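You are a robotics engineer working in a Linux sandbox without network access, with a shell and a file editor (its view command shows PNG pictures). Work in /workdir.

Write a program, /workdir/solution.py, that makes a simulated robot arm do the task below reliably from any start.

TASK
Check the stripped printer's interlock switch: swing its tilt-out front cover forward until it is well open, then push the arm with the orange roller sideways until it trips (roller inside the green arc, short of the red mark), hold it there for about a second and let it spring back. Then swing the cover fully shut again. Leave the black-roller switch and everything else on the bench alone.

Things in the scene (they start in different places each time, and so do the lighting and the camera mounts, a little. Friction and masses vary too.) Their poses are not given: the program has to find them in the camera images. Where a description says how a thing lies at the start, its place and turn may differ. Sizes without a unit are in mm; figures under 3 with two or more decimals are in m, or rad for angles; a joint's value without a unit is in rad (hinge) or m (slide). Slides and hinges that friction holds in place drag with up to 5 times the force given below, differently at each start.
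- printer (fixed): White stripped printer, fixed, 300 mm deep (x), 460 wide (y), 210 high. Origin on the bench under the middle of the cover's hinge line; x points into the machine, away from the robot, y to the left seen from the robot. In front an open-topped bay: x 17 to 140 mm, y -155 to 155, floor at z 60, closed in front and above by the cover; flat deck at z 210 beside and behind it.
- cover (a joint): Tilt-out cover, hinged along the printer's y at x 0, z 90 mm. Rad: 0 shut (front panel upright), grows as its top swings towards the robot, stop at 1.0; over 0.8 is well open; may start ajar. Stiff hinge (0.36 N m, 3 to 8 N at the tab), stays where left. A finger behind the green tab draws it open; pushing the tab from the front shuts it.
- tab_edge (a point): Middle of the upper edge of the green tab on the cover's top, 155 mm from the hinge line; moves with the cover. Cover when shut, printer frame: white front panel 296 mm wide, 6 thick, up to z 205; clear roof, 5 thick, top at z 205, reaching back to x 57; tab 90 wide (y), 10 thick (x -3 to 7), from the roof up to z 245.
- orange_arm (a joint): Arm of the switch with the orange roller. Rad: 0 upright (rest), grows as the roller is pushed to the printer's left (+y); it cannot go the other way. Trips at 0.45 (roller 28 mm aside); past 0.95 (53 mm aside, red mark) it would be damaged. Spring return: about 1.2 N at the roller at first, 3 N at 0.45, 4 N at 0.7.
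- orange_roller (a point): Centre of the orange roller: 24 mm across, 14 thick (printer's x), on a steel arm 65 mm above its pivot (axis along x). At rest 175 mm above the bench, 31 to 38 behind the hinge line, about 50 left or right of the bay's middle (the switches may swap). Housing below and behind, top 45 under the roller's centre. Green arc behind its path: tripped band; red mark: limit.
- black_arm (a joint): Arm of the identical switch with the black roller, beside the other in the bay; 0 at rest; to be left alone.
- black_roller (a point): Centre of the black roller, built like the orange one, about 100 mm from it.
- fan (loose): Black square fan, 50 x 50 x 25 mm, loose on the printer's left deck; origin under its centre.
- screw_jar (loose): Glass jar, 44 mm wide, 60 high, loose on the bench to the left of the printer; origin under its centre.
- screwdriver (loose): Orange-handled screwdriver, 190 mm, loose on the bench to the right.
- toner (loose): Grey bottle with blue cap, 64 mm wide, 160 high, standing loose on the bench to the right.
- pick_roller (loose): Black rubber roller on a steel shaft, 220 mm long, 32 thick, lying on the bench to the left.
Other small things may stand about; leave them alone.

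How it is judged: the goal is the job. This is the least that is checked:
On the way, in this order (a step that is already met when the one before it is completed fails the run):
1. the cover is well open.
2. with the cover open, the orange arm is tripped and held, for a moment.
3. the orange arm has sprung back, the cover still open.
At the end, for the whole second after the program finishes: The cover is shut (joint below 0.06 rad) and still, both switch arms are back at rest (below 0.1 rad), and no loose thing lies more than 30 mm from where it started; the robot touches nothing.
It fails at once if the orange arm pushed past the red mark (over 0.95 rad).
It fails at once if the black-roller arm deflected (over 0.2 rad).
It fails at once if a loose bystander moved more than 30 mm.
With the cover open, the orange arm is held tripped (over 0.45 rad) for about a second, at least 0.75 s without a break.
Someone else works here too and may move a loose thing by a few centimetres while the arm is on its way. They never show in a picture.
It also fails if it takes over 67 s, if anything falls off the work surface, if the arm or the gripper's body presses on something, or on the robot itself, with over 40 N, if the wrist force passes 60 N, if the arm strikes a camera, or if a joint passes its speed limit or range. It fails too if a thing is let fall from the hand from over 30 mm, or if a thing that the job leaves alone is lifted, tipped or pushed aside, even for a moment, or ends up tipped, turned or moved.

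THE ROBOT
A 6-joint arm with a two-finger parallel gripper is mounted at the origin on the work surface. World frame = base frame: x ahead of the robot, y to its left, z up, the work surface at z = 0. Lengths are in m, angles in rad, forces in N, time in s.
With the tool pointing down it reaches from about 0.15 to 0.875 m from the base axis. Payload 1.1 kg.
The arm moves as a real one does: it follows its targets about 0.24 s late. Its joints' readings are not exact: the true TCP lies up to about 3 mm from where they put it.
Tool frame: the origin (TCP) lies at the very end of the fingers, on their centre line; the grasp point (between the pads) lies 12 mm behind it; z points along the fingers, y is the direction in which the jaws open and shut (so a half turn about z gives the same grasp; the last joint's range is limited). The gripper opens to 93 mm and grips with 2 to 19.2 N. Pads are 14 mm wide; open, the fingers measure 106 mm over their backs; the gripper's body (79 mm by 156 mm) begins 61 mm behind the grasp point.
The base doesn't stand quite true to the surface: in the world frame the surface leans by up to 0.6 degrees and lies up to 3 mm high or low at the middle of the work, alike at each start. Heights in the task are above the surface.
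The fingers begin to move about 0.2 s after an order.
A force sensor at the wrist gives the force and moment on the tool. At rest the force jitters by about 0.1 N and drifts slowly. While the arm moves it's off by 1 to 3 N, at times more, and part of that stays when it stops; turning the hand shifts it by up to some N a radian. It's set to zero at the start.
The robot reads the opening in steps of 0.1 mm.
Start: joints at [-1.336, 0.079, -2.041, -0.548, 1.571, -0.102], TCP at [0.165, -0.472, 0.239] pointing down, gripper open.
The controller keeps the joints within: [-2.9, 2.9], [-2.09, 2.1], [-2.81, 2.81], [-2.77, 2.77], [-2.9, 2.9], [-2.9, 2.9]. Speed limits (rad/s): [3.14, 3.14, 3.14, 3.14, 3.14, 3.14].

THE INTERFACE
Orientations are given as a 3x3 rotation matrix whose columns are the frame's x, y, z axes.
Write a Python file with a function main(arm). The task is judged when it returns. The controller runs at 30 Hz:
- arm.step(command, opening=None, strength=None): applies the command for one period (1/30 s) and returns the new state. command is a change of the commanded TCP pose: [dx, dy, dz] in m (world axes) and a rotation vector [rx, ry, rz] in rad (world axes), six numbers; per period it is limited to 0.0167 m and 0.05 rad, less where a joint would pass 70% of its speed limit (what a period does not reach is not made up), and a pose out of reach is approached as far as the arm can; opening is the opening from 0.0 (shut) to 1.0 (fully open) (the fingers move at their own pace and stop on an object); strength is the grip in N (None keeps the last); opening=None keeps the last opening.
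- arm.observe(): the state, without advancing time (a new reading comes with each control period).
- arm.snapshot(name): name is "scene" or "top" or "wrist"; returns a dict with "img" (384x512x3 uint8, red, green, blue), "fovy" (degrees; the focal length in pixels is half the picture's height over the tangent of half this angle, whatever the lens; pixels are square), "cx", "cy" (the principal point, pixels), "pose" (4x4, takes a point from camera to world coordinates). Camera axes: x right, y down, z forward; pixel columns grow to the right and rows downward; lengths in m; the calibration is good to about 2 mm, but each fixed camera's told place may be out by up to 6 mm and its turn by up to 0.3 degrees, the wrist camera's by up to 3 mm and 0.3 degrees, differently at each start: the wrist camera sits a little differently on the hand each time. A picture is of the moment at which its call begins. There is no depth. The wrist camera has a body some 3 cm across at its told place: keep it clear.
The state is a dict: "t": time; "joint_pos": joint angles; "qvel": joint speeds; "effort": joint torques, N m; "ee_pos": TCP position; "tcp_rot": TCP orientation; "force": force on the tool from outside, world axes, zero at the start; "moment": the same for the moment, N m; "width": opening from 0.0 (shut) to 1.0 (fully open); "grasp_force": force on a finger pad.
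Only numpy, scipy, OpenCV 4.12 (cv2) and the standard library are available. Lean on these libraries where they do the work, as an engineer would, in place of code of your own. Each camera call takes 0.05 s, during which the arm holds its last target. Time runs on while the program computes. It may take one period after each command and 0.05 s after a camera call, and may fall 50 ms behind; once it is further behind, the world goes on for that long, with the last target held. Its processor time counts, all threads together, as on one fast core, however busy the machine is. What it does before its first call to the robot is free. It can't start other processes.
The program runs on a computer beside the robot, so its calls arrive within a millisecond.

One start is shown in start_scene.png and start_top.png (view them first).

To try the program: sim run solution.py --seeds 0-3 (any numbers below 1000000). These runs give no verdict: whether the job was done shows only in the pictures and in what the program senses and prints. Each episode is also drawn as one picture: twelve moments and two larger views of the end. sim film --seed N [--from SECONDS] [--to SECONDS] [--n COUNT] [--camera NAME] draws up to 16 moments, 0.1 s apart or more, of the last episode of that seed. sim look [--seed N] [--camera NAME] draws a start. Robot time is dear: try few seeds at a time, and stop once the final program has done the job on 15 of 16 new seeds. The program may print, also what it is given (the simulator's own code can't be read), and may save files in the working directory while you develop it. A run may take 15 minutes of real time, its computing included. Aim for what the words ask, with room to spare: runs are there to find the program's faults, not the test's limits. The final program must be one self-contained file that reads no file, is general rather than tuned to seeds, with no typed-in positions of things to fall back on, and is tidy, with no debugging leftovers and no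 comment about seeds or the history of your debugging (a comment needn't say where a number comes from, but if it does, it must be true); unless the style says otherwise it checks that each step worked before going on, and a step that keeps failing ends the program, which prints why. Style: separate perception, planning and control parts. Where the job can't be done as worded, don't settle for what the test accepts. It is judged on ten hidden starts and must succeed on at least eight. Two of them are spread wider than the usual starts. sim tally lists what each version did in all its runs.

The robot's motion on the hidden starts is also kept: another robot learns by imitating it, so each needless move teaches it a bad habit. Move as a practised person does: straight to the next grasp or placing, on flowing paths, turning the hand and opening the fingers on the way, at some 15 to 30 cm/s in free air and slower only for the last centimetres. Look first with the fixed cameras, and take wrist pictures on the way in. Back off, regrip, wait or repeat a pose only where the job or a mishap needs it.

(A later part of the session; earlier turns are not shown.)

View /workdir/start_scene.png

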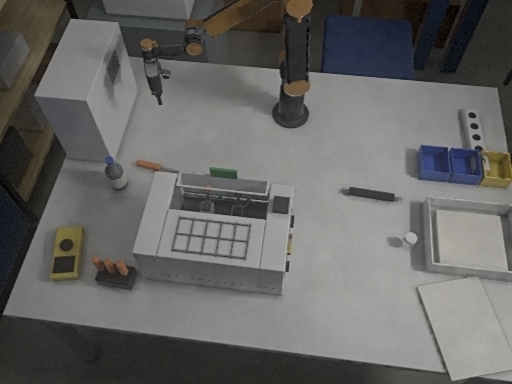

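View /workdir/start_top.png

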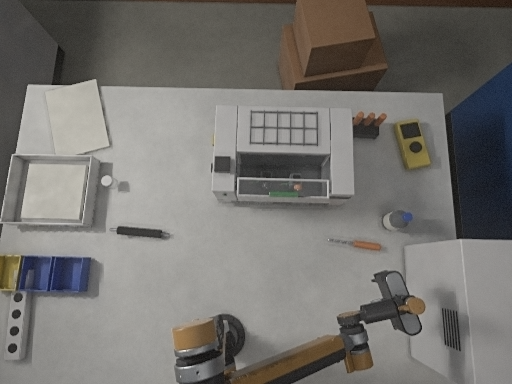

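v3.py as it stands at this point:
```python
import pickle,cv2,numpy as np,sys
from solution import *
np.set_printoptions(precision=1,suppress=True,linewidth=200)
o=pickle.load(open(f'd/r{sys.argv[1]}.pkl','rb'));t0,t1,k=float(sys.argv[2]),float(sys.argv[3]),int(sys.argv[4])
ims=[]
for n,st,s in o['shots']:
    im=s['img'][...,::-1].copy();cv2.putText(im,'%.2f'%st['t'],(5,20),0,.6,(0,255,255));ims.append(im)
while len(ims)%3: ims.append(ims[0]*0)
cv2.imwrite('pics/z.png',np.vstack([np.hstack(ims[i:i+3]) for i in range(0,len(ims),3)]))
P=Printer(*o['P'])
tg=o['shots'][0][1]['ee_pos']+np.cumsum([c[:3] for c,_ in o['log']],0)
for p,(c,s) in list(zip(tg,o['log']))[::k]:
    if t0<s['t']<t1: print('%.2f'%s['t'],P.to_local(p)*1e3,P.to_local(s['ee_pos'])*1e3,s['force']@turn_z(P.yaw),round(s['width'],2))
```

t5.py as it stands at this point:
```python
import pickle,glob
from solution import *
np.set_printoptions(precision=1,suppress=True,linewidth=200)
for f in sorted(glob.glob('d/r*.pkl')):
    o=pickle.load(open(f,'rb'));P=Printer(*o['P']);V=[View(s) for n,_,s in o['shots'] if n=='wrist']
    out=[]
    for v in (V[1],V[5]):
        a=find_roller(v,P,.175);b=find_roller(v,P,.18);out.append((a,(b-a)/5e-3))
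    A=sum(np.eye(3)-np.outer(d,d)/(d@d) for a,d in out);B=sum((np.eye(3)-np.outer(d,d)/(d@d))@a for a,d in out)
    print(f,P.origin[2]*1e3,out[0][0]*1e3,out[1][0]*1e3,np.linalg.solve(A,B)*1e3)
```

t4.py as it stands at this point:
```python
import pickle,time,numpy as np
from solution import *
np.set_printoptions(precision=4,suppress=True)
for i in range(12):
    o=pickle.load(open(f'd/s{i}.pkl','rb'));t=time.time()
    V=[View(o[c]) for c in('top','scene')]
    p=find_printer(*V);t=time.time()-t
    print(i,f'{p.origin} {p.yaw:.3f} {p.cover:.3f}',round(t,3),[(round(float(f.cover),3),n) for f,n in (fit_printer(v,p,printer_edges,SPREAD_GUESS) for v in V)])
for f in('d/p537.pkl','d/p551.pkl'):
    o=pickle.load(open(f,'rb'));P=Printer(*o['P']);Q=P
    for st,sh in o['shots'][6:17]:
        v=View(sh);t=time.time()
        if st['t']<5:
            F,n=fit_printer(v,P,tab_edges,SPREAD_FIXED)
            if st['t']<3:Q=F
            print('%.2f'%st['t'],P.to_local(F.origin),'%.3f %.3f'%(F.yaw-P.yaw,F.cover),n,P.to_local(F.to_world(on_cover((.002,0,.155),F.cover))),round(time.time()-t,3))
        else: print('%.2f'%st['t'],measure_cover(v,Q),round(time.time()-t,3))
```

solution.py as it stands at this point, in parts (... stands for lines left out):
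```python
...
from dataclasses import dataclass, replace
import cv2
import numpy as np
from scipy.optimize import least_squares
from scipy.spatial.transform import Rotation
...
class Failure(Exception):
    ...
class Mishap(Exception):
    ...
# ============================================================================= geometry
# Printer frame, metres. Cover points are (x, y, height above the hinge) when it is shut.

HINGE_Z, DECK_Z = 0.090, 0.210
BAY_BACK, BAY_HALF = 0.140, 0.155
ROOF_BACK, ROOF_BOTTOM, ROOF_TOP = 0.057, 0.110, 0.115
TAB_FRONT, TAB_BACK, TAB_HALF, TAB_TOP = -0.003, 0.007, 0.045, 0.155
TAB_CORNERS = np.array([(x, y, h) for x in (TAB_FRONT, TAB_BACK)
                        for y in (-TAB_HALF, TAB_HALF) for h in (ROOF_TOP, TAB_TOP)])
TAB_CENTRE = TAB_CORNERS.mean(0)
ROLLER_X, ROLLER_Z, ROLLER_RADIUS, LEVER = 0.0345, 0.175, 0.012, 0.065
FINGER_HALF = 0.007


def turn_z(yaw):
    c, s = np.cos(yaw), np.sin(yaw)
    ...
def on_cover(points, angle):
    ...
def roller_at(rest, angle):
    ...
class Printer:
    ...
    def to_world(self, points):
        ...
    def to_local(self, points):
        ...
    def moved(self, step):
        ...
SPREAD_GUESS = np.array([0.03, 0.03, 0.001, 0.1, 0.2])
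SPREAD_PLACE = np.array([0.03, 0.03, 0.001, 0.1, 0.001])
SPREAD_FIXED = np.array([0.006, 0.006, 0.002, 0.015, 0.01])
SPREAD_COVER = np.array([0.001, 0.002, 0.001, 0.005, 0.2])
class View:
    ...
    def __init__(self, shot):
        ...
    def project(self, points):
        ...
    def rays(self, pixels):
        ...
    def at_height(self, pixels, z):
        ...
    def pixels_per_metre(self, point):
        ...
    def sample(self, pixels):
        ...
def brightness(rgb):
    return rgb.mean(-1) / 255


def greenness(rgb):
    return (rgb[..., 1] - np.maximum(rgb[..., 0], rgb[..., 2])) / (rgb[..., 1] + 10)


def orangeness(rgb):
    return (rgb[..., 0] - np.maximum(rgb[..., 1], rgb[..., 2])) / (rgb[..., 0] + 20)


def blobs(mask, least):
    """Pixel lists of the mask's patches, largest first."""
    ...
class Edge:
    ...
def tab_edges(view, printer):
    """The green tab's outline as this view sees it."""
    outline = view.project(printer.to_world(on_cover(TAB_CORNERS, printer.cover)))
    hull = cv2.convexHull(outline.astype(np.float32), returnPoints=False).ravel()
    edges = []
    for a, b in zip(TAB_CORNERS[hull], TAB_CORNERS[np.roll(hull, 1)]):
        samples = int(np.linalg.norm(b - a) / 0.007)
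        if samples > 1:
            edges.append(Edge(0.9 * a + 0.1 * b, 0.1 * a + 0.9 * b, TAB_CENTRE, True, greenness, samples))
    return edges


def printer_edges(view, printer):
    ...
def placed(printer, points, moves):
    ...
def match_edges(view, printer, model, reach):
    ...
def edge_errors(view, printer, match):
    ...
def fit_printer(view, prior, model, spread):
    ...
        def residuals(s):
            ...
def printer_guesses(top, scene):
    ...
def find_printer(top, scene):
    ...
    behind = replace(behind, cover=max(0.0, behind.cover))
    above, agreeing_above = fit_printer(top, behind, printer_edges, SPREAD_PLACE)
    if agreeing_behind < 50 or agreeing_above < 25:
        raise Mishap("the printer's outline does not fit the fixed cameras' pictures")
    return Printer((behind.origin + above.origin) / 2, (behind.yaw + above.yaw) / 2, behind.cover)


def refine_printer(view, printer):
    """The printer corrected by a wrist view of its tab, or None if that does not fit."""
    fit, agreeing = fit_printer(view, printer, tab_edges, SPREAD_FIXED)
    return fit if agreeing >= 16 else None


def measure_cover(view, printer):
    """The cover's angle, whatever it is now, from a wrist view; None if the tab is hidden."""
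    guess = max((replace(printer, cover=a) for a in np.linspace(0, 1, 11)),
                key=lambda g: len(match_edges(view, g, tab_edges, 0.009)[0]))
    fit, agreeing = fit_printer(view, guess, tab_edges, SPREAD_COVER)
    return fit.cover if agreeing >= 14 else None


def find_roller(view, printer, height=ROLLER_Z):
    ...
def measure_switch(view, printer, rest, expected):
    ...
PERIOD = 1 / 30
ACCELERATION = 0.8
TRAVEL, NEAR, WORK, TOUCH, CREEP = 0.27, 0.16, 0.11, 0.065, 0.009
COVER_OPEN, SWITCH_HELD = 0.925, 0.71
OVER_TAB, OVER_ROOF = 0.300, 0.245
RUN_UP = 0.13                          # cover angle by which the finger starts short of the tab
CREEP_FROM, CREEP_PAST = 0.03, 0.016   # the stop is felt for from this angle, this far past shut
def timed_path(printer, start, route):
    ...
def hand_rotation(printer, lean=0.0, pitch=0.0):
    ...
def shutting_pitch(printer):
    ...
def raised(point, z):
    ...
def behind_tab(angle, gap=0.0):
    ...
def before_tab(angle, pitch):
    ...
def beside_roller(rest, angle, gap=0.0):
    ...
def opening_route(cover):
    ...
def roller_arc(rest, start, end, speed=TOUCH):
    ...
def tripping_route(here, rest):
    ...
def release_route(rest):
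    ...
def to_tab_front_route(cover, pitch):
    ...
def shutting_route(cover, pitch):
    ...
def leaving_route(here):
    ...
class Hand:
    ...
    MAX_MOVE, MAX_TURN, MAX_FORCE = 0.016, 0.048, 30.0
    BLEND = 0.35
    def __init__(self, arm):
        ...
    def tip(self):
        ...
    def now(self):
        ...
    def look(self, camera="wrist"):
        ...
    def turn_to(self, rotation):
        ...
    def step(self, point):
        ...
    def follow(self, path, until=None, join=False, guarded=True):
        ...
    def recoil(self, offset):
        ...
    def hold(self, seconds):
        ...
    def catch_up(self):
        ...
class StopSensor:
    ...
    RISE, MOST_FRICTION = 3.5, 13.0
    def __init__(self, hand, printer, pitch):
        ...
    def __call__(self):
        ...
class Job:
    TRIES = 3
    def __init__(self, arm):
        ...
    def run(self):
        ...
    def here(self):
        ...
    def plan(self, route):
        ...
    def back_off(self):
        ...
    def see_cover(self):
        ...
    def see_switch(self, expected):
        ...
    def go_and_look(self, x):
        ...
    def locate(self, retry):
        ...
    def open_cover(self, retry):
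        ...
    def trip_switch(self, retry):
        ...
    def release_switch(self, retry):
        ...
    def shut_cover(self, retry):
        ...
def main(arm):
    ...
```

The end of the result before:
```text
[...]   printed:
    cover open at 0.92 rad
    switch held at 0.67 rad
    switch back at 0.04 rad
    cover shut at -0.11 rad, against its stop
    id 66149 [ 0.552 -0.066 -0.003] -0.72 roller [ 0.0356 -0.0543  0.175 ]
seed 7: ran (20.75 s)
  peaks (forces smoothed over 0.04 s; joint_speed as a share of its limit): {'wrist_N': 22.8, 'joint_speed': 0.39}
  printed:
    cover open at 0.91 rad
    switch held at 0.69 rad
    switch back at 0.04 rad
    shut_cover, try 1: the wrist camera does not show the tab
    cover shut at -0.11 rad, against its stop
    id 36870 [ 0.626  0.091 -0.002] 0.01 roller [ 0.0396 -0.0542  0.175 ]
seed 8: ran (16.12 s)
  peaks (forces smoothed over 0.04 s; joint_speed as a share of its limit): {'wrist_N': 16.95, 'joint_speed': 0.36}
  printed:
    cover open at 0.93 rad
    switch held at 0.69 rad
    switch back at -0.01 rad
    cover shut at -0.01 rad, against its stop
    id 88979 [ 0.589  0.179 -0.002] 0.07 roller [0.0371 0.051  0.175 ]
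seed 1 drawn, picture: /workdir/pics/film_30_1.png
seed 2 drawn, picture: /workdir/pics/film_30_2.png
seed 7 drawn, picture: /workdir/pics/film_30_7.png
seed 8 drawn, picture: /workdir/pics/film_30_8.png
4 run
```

```bash
cd /workdir; python3 v3.py 66149 9.6 15 2;  python3 v3.py 87915 12.4 14.2 1; python3 t5.py
```

View /workdir/pics/z.png

```text
9.63 [-161.2   -1.   207.1] [-140.   -10.6  229.9] [ 0.4 -0.8 -0.5] 0.0
9.70 [-158.2   -0.1  196. ] [-147.9   -6.9  225.9] [1.  0.  0.7] 0.0
9.77 [-153.8   -0.   186.2] [-152.6   -4.   219.8] [-0.1 -0.2 -0.3] 0.0
9.83 [-149.2   -0.   176.6] [-154.4   -1.9  211.8] [ 0.2  0.3 -0.3] 0.0
9.90 [-144.6   -0.   167.1] [-153.7   -0.7  203. ] [ 0.  -0.3  0.3] 0.0
9.97 [-140.    -0.   157.5] [-151.8    0.4  193.8] [ 0.1 -0.6  1.3] 0.0
10.03 [-135.3   -0.   148. ] [-148.7    1.1  184.5] [-1.   0.4  0.7] 0.0
10.10 [-130.9   -0.   138.9] [-144.8    1.3  175.2] [ 0.7 -0.1 -0.1] 0.0
10.17 [-127.9   -0.   132.6] [-140.9    1.3  165.6] [ 0.6 -0.   0.6] 0.0
10.23 [-126.5   -0.   129.6] [-137.2    0.8  155.7] [ 0.  -1.1  0.2] 0.0
10.30 [-126.2   -0.   129. ] [-133.8    0.5  147.3] [ 1.   0.  -0.9] 0.0
10.37 [-125.5   -0.   130.7] [-131.1    0.2  140.8] [ 0.4 -0.4 -0.1] 0.0
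10.43 [-124.    -0.   134.6] [-129.2    0.1  136.7] [-0.1 -0.2  0.1] 0.0
10.50 [-122.4   -0.   138.6] [-127.6   -0.   134.9] [-0.2 -0.1 -0.1] 0.0
10.57 [-120.7   -0.   142.6] [-125.9    0.   135.3] [-0.   0.1 -0.2] 0.0
10.63 [-118.9   -0.   146.6] [-124.4   -0.1  136.4] [-0.  0. -1.] 0.0
10.70 [-117.    -0.   150.5] [-122.7   -0.2  139. ] [-0.3  1.  -0.2] 0.0
10.77 [-115.    -0.   154.6] [-120.9   -0.2  142.4] [ 0.1  0.2 -0.2] 0.0
10.83 [-112.2   -0.   159.9] [-119.1   -0.2  146.1] [ 0.2 -0.7  0.2] 0.0
10.90 [-108.5   -0.   166.2] [-117.1   -0.2  150. ] [ 0.  -0.1  0.8] 0.0
10.97 [-104.6   -0.   172.3] [-114.8   -0.2  154.4] [-0.5  0.3 -0.2] 0.0
11.03 [-100.5   -0.   178.4] [-114.    -0.4  157. ] [-3.5  2.2 -7.4] 0.0
11.10 [-96.1  -0.  184.3] [-111.6   -0.8  161.3] [-3.9  0.9 -7.4] 0.0
11.17 [-91.5  -0.  190. ] [-108.1   -0.9  166.7] [-3.6  0.8 -7.4] 0.0
11.23 [-86.7  -0.  195.5] [-104.2   -1.1  172.4] [-3.   0.3 -7.5] 0.0
11.30 [-81.6  -0.  200.8] [-100.1   -1.1  178. ] [-3.4 -0.  -7.4] 0.0
11.37 [-76.3  -0.  205.9] [-95.7  -1.2 183.5] [-2.6 -0.7 -8.1] 0.0
11.43 [-70.7  -0.  210.6] [-91.   -1.3 188.9] [-3.3  0.9 -7.8] 0.0
11.50 [-64.3  -0.  214.2] [-85.5  -1.2 194.9] [-3.6 -0.7 -8.5] 0.0
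11.57 [-57.6  -0.  217.1] [-79.6  -1.  200.7] [-2.9 -0.9 -8.5] 0.0
11.63 [-50.7  -0.  219.6] [-73.4  -0.9 205.9] [-3.7 -0.9 -9.1] 0.0
11.70 [-43.7  -0.  221.8] [-67.1  -0.8 210.2] [-3.7 -0.7 -9.1] 0.0
11.77 [-36.6  -0.  223.5] [-60.6  -0.7 214.3] [-4.3 -0.7 -9.3] 0.0
11.83 [-29.5  -0.  224.9] [-54.1  -0.7 217.4] [-4.1 -1.7 -9.5] 0.0
11.90 [-23.3  -0.  225.8] [-47.   -0.6 220.2] [-5.5 -2.3 -7.9] 0.0
11.97 [-18.6  -0.  226.3] [-39.9  -0.6 222.6] [-6.4 -1.9 -6.6] 0.0
12.03 [-14.3  -0.  226.7] [-33.2  -0.6 224.4] [-6.2 -2.6 -6.9] 0.0
12.10 [-12.5  -0.  226.8] [-27.2  -0.6 225.7] [-6.7 -2.3 -6.9] 0.0
12.17 [-11.9  -0.  226.8] [-22.1  -0.6 226.6] [-6.7 -1.5 -7.3] 0.0
12.23 [-11.3  -0.  226.8] [-18.2  -0.7 227.2] [-5.5 -2.1 -6.1] 0.0
12.30 [-10.7  -0.  226.8] [-15.5  -0.7 227.5] [-6.6 -2.1 -6. ] 0.0
12.37 [-10.1  -0.  226.8] [-13.6  -0.7 227.7] [-7.2 -2.1 -6.3] 0.0
12.43 [ -9.5  -0.  226.8] [-12.3  -0.7 227.9] [-6.9 -2.3 -6.1] 0.0
12.50 [ -8.9  -0.  226.8] [-11.2  -0.7 227.9] [-6.5 -2.6 -6.4] 0.0
12.57 [ -8.3  -0.  226.8] [-10.4  -0.7 228. ] [-6.8 -2.2 -6.4] 0.0
12.63 [ -7.7  -0.  226.8] [ -9.6  -0.7 228.1] [-6.8 -2.6 -6. ] 0.0
12.70 [ -7.1  -0.  226.9] [ -8.9  -0.7 228.1] [-6.7 -2.6 -5.7] 0.0
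12.77 [ -6.5  -0.  226.9] [ -8.3  -0.7 228.1] [-7.1 -2.2 -5.9] 0.0
12.83 [ -5.9  -0.  226.9] [ -7.6  -0.7 228.2] [-7.3 -2.1 -5.7] 0.0
12.90 [ -5.3  -0.  226.9] [ -7.   -0.6 228.2] [-7.4 -2.4 -5.9] 0.0
12.97 [ -4.7  -0.  226.9] [ -6.4  -0.7 228.2] [-7.  -2.4 -5.8] 0.0
13.03 [ -4.1  -0.  226.9] [ -5.8  -0.6 228.2] [-7.2 -2.3 -6. ] 0.0
13.10 [ -3.5  -0.  226.9] [ -5.2  -0.6 228.3] [-7.2 -2.2 -5.7] 0.0
13.17 [ -2.9   0.  226.9] [ -4.6  -0.6 228.3] [-7.1 -2.4 -5.5] 0.0
13.23 [ -2.3  -0.  226.9] [ -4.   -0.6 228.3] [-7.3 -2.3 -5.8] 0.0
13.30 [ -1.7   0.  226.9] [ -3.4  -0.6 228.3] [-7.6 -2.3 -5.5] 0.0
13.37 [ -1.1   0.  226.9] [ -3.   -0.6 228.2] [-12.   -3.9  -3.3] 0.0
13.43 [ -7.   -0.6 228.2] [ -2.9  -0.6 228.1] [-15.7  -5.4  -1.2] 0.0
13.50 [ -8.6  -0.6 228.1] [ -2.9  -0.6 228.1] [-14.3  -4.7  -1.9] 0.0
13.57 [-13.3  -0.6 228.2] [ -3.2  -0.7 228.5] [-6.2 -0.8 -6.1] 0.0
13.63 [-20.7  -0.6 230. ] [ -3.4  -0.6 230.4] [-1.8 -0.2 -2.2] 0.0
13.70 [-27.8  -0.6 234.7] [ -4.7  -0.5 233.2] [ 0.9 -0.4  0.1] 0.0
13.77 [-34.1  -0.6 242.1] [ -9.6  -0.5 234.3] [ 0.2  0.1 -0.5] 0.0
13.83 [-39.   -0.6 248.2] [-16.2  -0.8 235.4] [ 0.4 -0.5 -0.2] 0.0
13.90 [-41.9  -0.6 251.8] [-22.8  -0.8 238.7] [0.1 0.4 0.4] 0.0
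13.97 [-42.9  -0.6 253.1] [-28.7  -0.6 243.4] [-0.5  0.1  0.6] 0.0
14.03 [-42.9  -0.6 253.1] [-33.4  -0.4 247.9] [ 0.2 -0.3  0.2] 0.0
14.10 [-42.9  -0.6 253.1] [-36.8  -0.4 251. ] [0.6 0.3 0.3] 0.0
14.17 [-42.9  -0.6 253.1] [-39.   -0.5 252.6] [0.6 0.4 0.6] 0.0
14.23 [-42.9  -0.6 253.1] [-40.3  -0.7 253.2] [-0.2 -0.   0. ] 0.0
12.43 [-10.4  -0.  226.9] [-15.1  -0.7 227.7] [-6.9  1.  -4.5] 0.0
12.47 [-10.1  -0.  226.9] [-14.3  -0.7 227.7] [-6.8  1.6 -4.3] 0.0
12.50 [ -9.8  -0.  226.9] [-13.6  -0.7 227.8] [-7.   1.6 -4.2] 0.0
12.53 [ -9.5  -0.  226.9] [-13.   -0.7 227.9] [-7.   1.4 -4.5] 0.0
12.57 [ -9.2  -0.  226.9] [-12.4  -0.7 227.9] [-6.7  1.4 -4.4] 0.0
12.60 [ -8.9  -0.  226.9] [-11.9  -0.7 227.9] [-6.9  1.6 -4.4] 0.0
12.63 [ -8.6  -0.  226.9] [-11.5  -0.7 228. ] [-6.9  1.5 -4.2] 0.0
12.67 [ -8.3  -0.  226.9] [-11.1  -0.7 228. ] [-6.9  1.5 -4.2] 0.0
12.70 [ -8.   -0.  226.9] [-10.7  -0.7 228. ] [-7.1  1.5 -4.1] 0.0
12.73 [ -7.7  -0.  226.9] [-10.3  -0.7 228.1] [-7.2  1.3 -4.2] 0.0
12.77 [ -7.4  -0.  226.9] [-10.   -0.7 228.1] [-7.4  1.3 -4.2] 0.0
12.80 [ -7.1  -0.  226.9] [ -9.7  -0.7 228.1] [-7.   1.4 -4.5] 0.0
12.83 [ -6.8  -0.  226.9] [ -9.3  -0.7 228.1] [-7.   1.4 -4.5] 0.0
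12.87 [ -6.5  -0.  226.9] [ -9.   -0.7 228.1] [-6.9  1.4 -4.6] 0.0
12.90 [ -6.2  -0.  226.9] [ -8.7  -0.7 228.2] [-6.5  1.4 -4.4] 0.0
12.93 [ -5.9  -0.  226.9] [ -8.4  -0.7 228.2] [-6.7  1.5 -4.4] 0.0
12.97 [ -5.6  -0.  226.9] [ -8.1  -0.7 228.2] [-6.9  1.5 -4.3] 0.0
13.00 [ -5.3  -0.  226.9] [ -7.7  -0.7 228.2] [-7.1  1.1 -4.2] 0.0
13.03 [ -5.   -0.  226.9] [ -7.4  -0.7 228.2] [-7.1  1.4 -4.1] 0.0
13.07 [ -4.7  -0.  226.9] [ -7.1  -0.7 228.2] [-7.   1.4 -4.3] 0.0
13.10 [ -4.4  -0.  226.9] [ -6.8  -0.7 228.2] [-7.   1.6 -4.3] 0.0
13.13 [ -4.1  -0.  226.9] [ -6.5  -0.7 228.2] [-6.9  1.5 -3.9] 0.0
13.17 [ -3.8  -0.  226.9] [ -6.2  -0.7 228.2] [-7.   1.7 -4. ] 0.0
13.20 [ -3.5  -0.  226.9] [ -5.9  -0.7 228.3] [-7.3  1.4 -4.1] 0.0
13.23 [ -3.2  -0.  226.9] [ -5.6  -0.7 228.3] [-6.9  1.3 -4.2] 0.0
13.27 [ -2.9  -0.  226.9] [ -5.3  -0.7 228.3] [-6.7  1.7 -4.3] 0.0
13.30 [ -2.6  -0.  226.9] [ -5.   -0.8 228.3] [-8.   2.  -3.8] 0.0
13.33 [ -2.3  -0.  226.9] [ -4.9  -0.8 228.1] [-11.5   2.8  -1.8] 0.0
13.37 [ -8.9  -0.8 228.1] [ -4.8  -0.8 228.1] [-14.2   3.6  -0. ] 0.0
13.40 [ -8.9  -0.8 228.1] [ -4.7  -0.8 228.1] [-16.4   4.1   0.9] 0.0
13.43 [ -9.5  -0.8 228.1] [ -4.8  -0.8 228. ] [-16.1   4.1   1.3] 0.0
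13.47 [-10.5  -0.8 228.1] [ -4.8  -0.8 228.1] [-13.7   3.6  -0.3] 0.0
13.50 [-12.4  -0.8 228.1] [ -5.   -0.8 228.2] [-8.4  2.3 -3.7] 0.0
13.53 [-15.2  -0.8 228.2] [ -5.2  -0.8 228.6] [-4.4  1.1 -4.2] 0.0
13.57 [-18.6  -0.8 228.7] [ -5.3  -0.9 229.5] [-2.5  0.6 -2.2] 0.0
13.60 [-22.6  -0.8 230. ] [ -5.5  -1.  230.7] [-0.6  0.2 -0.9] 0.0
13.63 [-26.3  -0.8 231.9] [ -6.1  -1.3 232. ] [0.7 0.1 0.3] 0.0
13.67 [-29.7  -0.8 234.6] [ -7.7  -1.6 232.7] [1.3 0.2 0.3] 0.0
13.70 [-32.9  -0.8 238.2] [-10.   -1.7 233. ] [ 0.3  0.2 -0.7] 0.0
13.73 [-35.9  -0.8 242.1] [-13.   -1.6 233.1] [ 0.5  0.5 -0.2] 0.0
13.77 [-38.6  -0.8 245.4] [-16.2  -1.5 233.5] [ 0.9  0.1 -0.2] 0.0
13.80 [-40.8  -0.8 248.2] [-19.5  -1.5 234.4] [ 0.2 -0.4 -0.5] 0.0
13.83 [-42.5  -0.8 250.3] [-22.7  -1.5 236.1] [ 0.7 -0.1 -1.1] 0.0
13.87 [-43.7  -0.8 251.8] [-25.6  -1.7 238.3] [ 0.6  0.2 -0.4] 0.0
13.90 [-44.4  -0.8 252.6] [-28.4  -1.8 240.9] [0.5 0.1 0.1] 0.0
13.93 [-44.7  -0.8 253.1] [-31.   -1.9 243.6] [0.  0.7 0.3] 0.0
13.97 [-44.7  -0.8 253.1] [-33.2  -2.  246.1] [0.  1.  0.3] 0.0
14.00 [-44.7  -0.8 253.1] [-35.3  -2.1 248.4] [-0.1  0.1  0.4] 0.0
14.03 [-44.7  -0.8 253.1] [-37.1  -2.1 250.1] [0.  0.3 0.3] 0.0
14.07 [-44.7  -0.8 253.1] [-38.7  -2.  251.4] [-0.2  0.1  0.6] 0.0
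14.10 [-44.7  -0.8 253.1] [-40.   -2.  252.3] [0.  0.7 0.5] 0.0
14.13 [-44.7  -0.8 253.1] [-41.   -1.9 252.9] [0.1 0.5 0.2] 0.0
14.17 [-44.7  -0.8 253.1] [-41.9  -1.8 253.2] [0.5 0.3 1. ] 0.0
d/r27543.pkl -1.9411496007549547 [ 33.7  50.8 175. ] [ 30.9  50.6 175. ] [ 33.6  49.8 180.2]
d/r36870.pkl -1.9195408521660333 [ 39.6 -54.2 175. ] [ 34.3 -51.5 175. ] [ 38.9 -51.9 183.1]
d/r44339.pkl -2.026312988101014 [ 39.8  53.5 175. ] [ 35.1  53.  175. ] [ 39.4  51.4 183.6]
d/r66149.pkl -2.71553116208358 [ 35.6 -54.3 175. ] [ 32.2 -51.6 175. ] [ 35.3 -52.2 181.2]
d/r87915.pkl -2.147225096187271 [ 37.  -59.4 175. ] [ 33.4 -55.8 175. ] [ 36.8 -56.7 182. ]
d/r88979.pkl -2.44736783282245 [ 37.1  51.  175. ] [ 31.6  50.6 175. ] [ 36.8  48.5 185.4]
d/r95029.pkl -2.6909902212822505 [ 35.7 -50.2 175. ] [ 31.3 -47.7 175. ] [ 35.3 -48.2 182.4]
```

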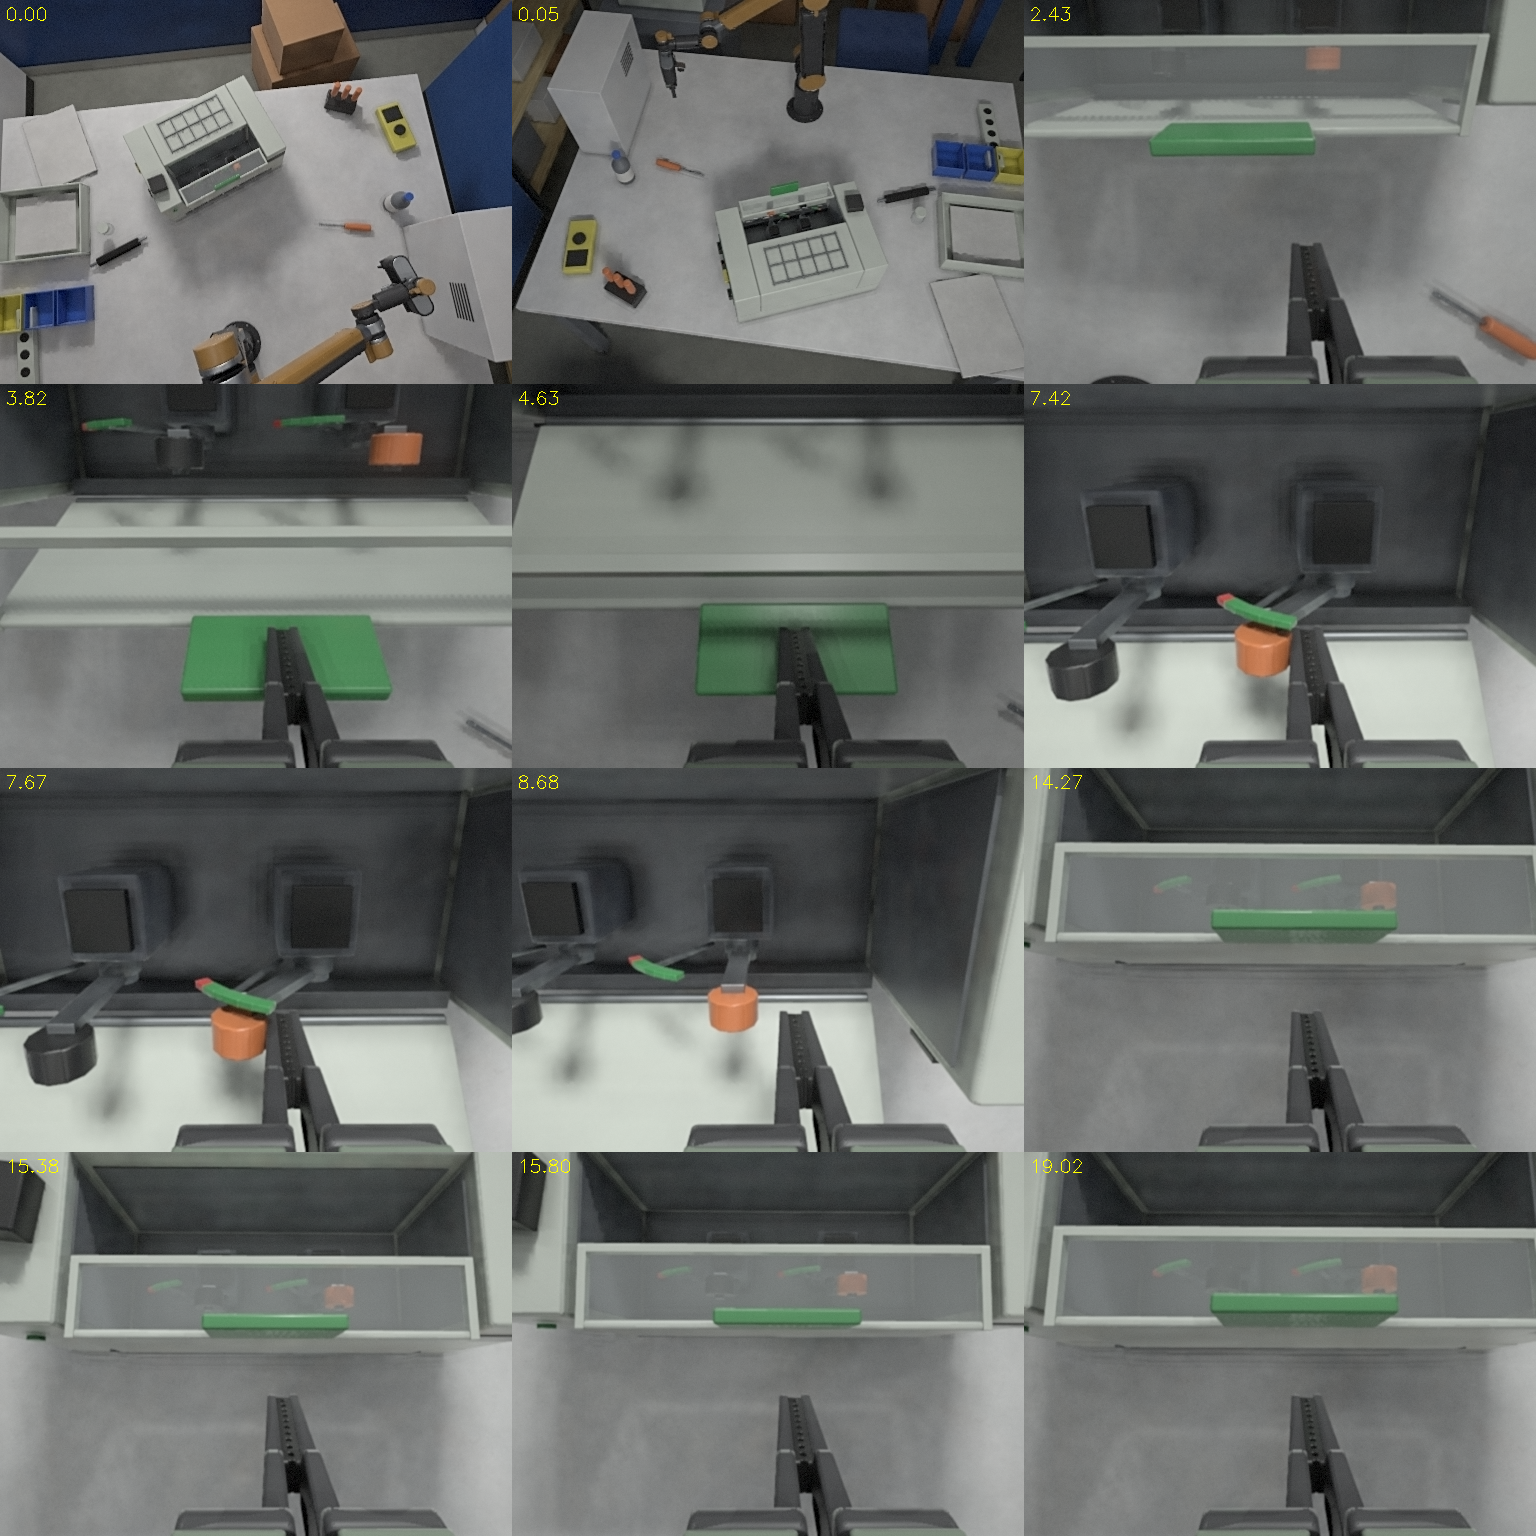

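```bash
cd /workdir; cat > t6.py <<'E'
import pickle,glob
from solution import *
import solution as S
np.set_printoptions(precision=2,suppress=True,linewidth=200)
for f in('d/p537.pkl','d/p551.pkl'):
    o=pickle.load(open(f,'rb'));P=Printer(*o['P']);P=replace(P,cover=.1)
    M=[]
    for st,sh in o['shots'][6:]:
        if st['t']>4: break
        v=View(sh);F,n=fit_printer(v,P,tab_edges,SPREAD_FIXED)
        if n>20: M.append((v,match_edges(v,F,tab_edges,.003)))
    def res(p):
        out=[]
        for v,(pt,mv,fo,no) in M:
            q=pt.copy();q[:,1]*=1+p[5]/.045
            q[:,2]=.115+p[6]+(q[:,2]-.115)*(.04-p[6])/.04
            q[:,0]=.002+(q[:,0]-.002)*(1+p[7]/.005)
            out.append(edge_errors(v,P.moved(p[:5]),(q,mv,fo,no)))
        return np.r_[np.concatenate(out),p[4]/.002]
    r=least_squares(res,np.zeros(8),loss='cauchy',x_scale=.001)
    print(f,len(M),'xyz yaw th | halfwidth root halfthick',r.x*1e3,np.median(abs(r.fun)))
E
python3 t6.py
```

```text
d/p537.pkl 5 xyz yaw th | halfwidth root halfthick [-3.46 -2.36  1.7   5.05 -0.61 -0.46 -0.24 -0.94] 0.2823087602525234
d/p551.pkl 6 xyz yaw th | halfwidth root halfthick [-0.32 -4.03  2.14  7.28  0.19 -1.5   0.03 -1.31] 0.2330916404465852
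```

```bash
cd /workdir; python3 - <<'E'
s=open('solution.py').read()
def rep(a,b):
    global s
    assert s.count(a)==1,a
    s=s.replace(a,b)
rep('''TAB_CORNERS = np.array([(x, y, h) for x in (TAB_FRONT, TAB_BACK)
                        for y in (-TAB_HALF, TAB_HALF) for h in (ROOF_TOP, TAB_TOP)])
''','''TAB_BEVEL = 0.001  # its rounded edges put the tab's outline this far inside its box
TAB_CORNERS = np.array([(x, side * (TAB_HALF - TAB_BEVEL), h)
                        for x in (TAB_FRONT + TAB_BEVEL, TAB_BACK - TAB_BEVEL)
                        for side in (-1, 1) for h in (ROOF_TOP, TAB_TOP - TAB_BEVEL)])
''')
rep('''def refine_printer(view, printer):
    """The printer corrected by a wrist view of its tab, or None if that does not fit."""
''','''def hide_green_arcs(view, printer):
    """Grey out green patches too small to be the tab, such as the arcs beyond it."""
    scale = view.pixels_per_metre(printer.to_world(on_cover(TAB_CENTRE, printer.cover)))
    for patch in blobs(greenness(view.rgb) > 0.08, 10):
        if len(patch) < (0.019 * scale) ** 2:
            columns, rows = patch.T
            view.rgb[rows, columns] = view.rgb[rows, columns].mean(1, keepdims=True)


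def refine_printer(view, printer):
    """The printer corrected by a wrist view of its tab, or None if that does not fit."""
    hide_green_arcs(view, printer)
''')
rep('''None if the tab is hidden."""
''','''None if the tab is hidden."""
    hide_green_arcs(view, printer)
''')
open('solution.py','w').write(s)
E
cat > t7.py <<'E'
import pickle,glob,time,sys
from solution import *
np.set_printoptions(precision=1,suppress=True,linewidth=200)
for f in sorted(glob.glob('d/r*.pkl')):
    o=pickle.load(open(f,'rb'));O=Printer(*o['P']);V=[View(s) for n,_,s in o['shots']]
    P0=find_printer(V[0],V[1]);t=time.time();P=refine_printer(V[2],P0);t=time.time()-t
    n=fit_printer(V[2],P0,tab_edges,SPREAD_FIXED)[1]
    out=[]
    for v in [V[4]]+V[8:]:
        t2=time.time();a=measure_cover(v,replace(P,cover=.9));t2=time.time()-t2
        out.append(None if a is None else (round(float(a),3),fit_printer(v,replace(P,cover=a),tab_edges,SPREAD_COVER)[1]))
    r=find_roller(V[3],P)
    print(f,'corr',P0.to_local(P.origin)*1e3,n,'vs old',O.to_local(P.origin)*1e3,r*1e3,[round(float(measure_switch(V[i],P,r,e)),2) for i,e in((6,.71),(7,0))],out,'%.3f %.3f'%(t,t2))
E
python3 t7.py
```

```text
d/r27543.pkl corr [2.7 1.2 0.8] 33 vs old [ 2.9 -0.9  2.7] [ 30.3  51.3 175. ] [0.73, -0.0] [(0.903, 29)] 0.011 0.017
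d/r36870.pkl corr [ 1.3 -0.3  0.6] 34 vs old [ 2.8 -0.8  2.5] [ 37.  -52.3 175. ] [0.67, 0.02] [(0.899, 30), (-0.015, 17), (-0.009, 17), (-0.014, 20)] 0.010 0.016
d/r44339.pkl corr [-1.1 -0.2  1.2] 34 vs old [ 2.1 -0.8  3.2] [ 37.1  53.8 175. ] [0.66, -0.01] [(0.937, 31), (0.011, 34), (0.003, 18)] 0.011 0.017
d/r66149.pkl corr [-1.5 -0.9 -0.6] 34 vs old [ 1.5 -1.2  2.1] [ 33.7 -52.5 175. ] [0.65, 0.03] [(0.897, 30), (-0.089, 14)] 0.011 0.015
d/r87915.pkl corr [-4.  -1.1  1.8] 34 vs old [ 2.7 -0.8  4. ] [ 34.6 -56.9 175. ] [0.68, 0.02] [(0.899, 22), None, None, (0.001, 31), None] 0.011 0.016
d/r88979.pkl corr [-5.9  6.1  0.7] 34 vs old [ 2.  -0.5  3.2] [ 34.8  51.  175. ] [0.69, -0.01] [(0.917, 30), (-0.003, 20)] 0.011 0.015
d/r95029.pkl corr [-1.9 -0.1  0.8] 34 vs old [ 2.1 -0.7  3.5] [ 33.7 -48.2 175. ] [0.63, 0.02] [(0.92, 30), (0.011, 34), (-0.005, 31)] 0.010 0.015
```

```bash
cd /workdir; cat > t8.py <<'E'
import pickle
from solution import *
ims=[]
for f in ('66149','87915','88979','36870'):
    o=pickle.load(open(f'd/r{f}.pkl','rb'));V=[View(s) for n,_,s in o['shots']]
    P=replace(refine_printer(V[2],find_printer(V[0],V[1])),cover=0.);v=V[8];hide_green_arcs(v,P)
    a=cv2.resize(v.rgb[90:220,150:410,::-1].astype(np.uint8),None,fx=3,fy=3);b=cv2.cvtColor(cv2.resize(np.clip(greenness(v.rgb)[90:220,150:410]*600,0,255).astype(np.uint8),None,fx=3,fy=3),cv2.COLOR_GRAY2BGR)
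    m=match_edges(v,P,tab_edges,.009)
    for p,q in zip(v.project(placed(P,m[0],m[1])),m[2]):
        cv2.circle(a,tuple(((p-(150,90))*3+1).astype(int)),2,(0,0,255),-1);cv2.circle(a,tuple(((q-(150,90))*3+1).astype(int)),2,(255,0,0),-1)
    ims.append(np.hstack([a,b]))
cv2.imwrite('pics/z.png',np.vstack(ims))
E
python3 t8.py
```

View /workdir/pics/z.png

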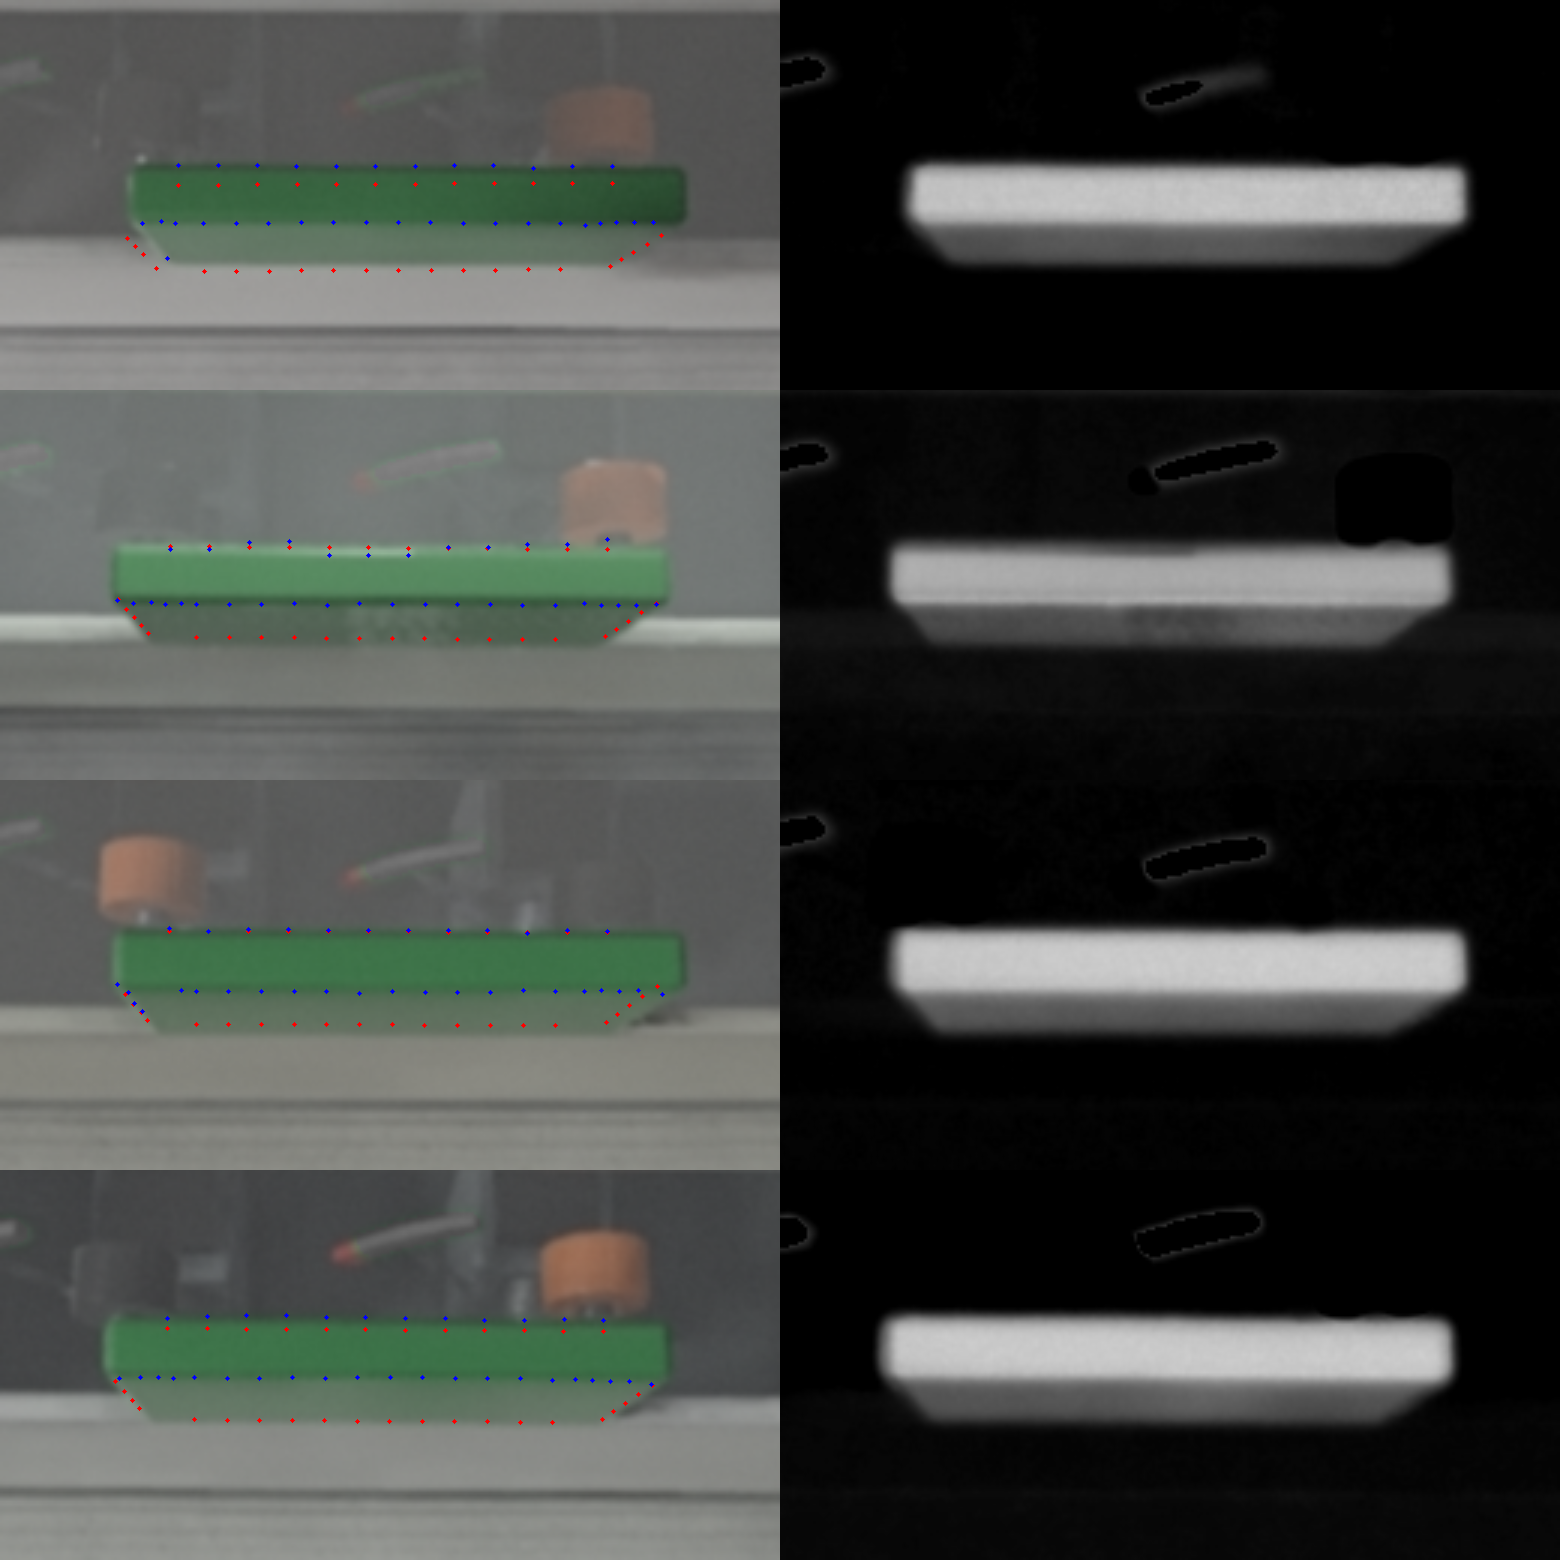

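```bash
cd /workdir; python3 - <<'E'
s=open('solution.py').read()
def rep(a,b):
    global s
    assert s.count(a)==1,a
    s=s.replace(a,b)
rep('''def orangeness''','''def any_green(rgb):
    """Greenness levelled off, so that the tab's pale and deep faces count alike."""
    return 0.22 * np.tanh(np.maximum(greenness(rgb), 0) / 0.14)


def orangeness''')
rep("TAB_CENTRE, True, greenness,","TAB_CENTRE, True, any_green,")
rep("TAB_BEVEL = 0.001 ","TAB_BEVEL = 0.0006 ")
open('solution.py','w').write(s)
E
python3 t7.py; python3 t6.py; python3 t4.py | head -12
```

```text
d/r27543.pkl corr [3.5 1.4 1.6] 34 vs old [ 4.  -1.3  3.6] [ 29.1  51.6 175. ] [0.73, 0.0] [(0.909, 24)] 0.013 0.017
d/r36870.pkl corr [ 2.3 -1.3  1. ] 34 vs old [ 3.8 -1.   2.9] [ 36.1 -51.9 175. ] [0.67, 0.02] [(0.901, 22), (-0.009, 26), (-0.007, 26), (-0.001, 21)] 0.009 0.017
d/r44339.pkl corr [-0.6  0.   0.9] 34 vs old [ 3.1 -0.7  2.9] [ 36.1  53.9 175. ] [0.66, -0.01] [(0.941, 25), (0.02, 34), (0.004, 18)] 0.010 0.016
d/r66149.pkl corr [-0.2 -0.6  0.2] 34 vs old [ 3.5 -1.7  2.9] [ 31.8 -51.7 175. ] [0.65, 0.02] [(0.907, 25), (-0.007, 34)] 0.012 0.016
d/r87915.pkl corr [-4.  -1.4  2.1] 34 vs old [ 2.1 -1.1  4.3] [ 35.3 -56.3 175. ] [0.67, 0.02] [(0.895, 22), (-0.009, 27), (-0.009, 24), (-0.009, 33), (-0.008, 26)] 0.012 0.017
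d/r88979.pkl corr [-4.6  5.8  1.8] 34 vs old [ 3.2 -0.9  4.3] [ 33.6  51.1 175. ] [0.69, -0.01] [(0.923, 22), (0.011, 31)] 0.011 0.017
d/r95029.pkl corr [-0.9  0.2  1.2] 34 vs old [ 3.1 -1.1  3.9] [ 32.8 -47.7 175. ] [0.63, 0.01] [(0.925, 22), (0.016, 22), (0.004, 34)] 0.010 0.017
d/p537.pkl 5 xyz yaw th | halfwidth root halfthick [-3.41 -2.23  2.76  6.91 -0.52  0.86 -1.25  0.51] 0.24198742124133754
d/p551.pkl 6 xyz yaw th | halfwidth root halfthick [-0.13 -4.03  3.15  6.73  0.39 -0.74 -0.5   0.21] 0.18219113721295402
0 [ 0.611  -0.0527  0.    ] -0.240 0.184 0.045 [(0.087, 50), (0.185, 82)]
1 [ 0.5378 -0.0226  0.    ] 0.383 0.091 0.043 [(0.027, 50), (0.092, 82)]
2 [ 0.5536 -0.0697  0.    ] -0.720 0.113 0.042 [(0.016, 58), (0.113, 82)]
3 [ 0.5582 -0.0255  0.    ] -0.247 0.154 0.043 [(0.053, 58), (0.154, 81)]
4 [0.6244 0.0006 0.    ] -0.208 0.150 0.046 [(0.057, 58), (0.152, 82)]
5 [ 0.5575 -0.0088  0.    ] 0.078 0.073 0.043 [(-0.008, 50), (0.073, 74)]
6 [ 0.5004 -0.1174  0.    ] 0.055 0.071 0.04 [(-0.04, 50), (0.07, 74)]
7 [0.6275 0.0913 0.    ] 0.003 0.012 0.044 [(-0.055, 58), (0.012, 74)]
8 [0.5971 0.1724 0.    ] 0.069 0.150 0.043 [(0.051, 58), (0.15, 82)]
9 [ 0.627  -0.0443  0.    ] 0.137 0.192 0.043 [(0.093, 50), (0.19, 74)]
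10 [ 0.6304 -0.0616 -0.    ] -0.176 0.063 0.041 [(-0.023, 50), (0.062, 82)]
11 [0.5641 0.0476 0.    ] 0.063 0.053 0.045 [(-0.054, 50), (0.053, 74)]
```

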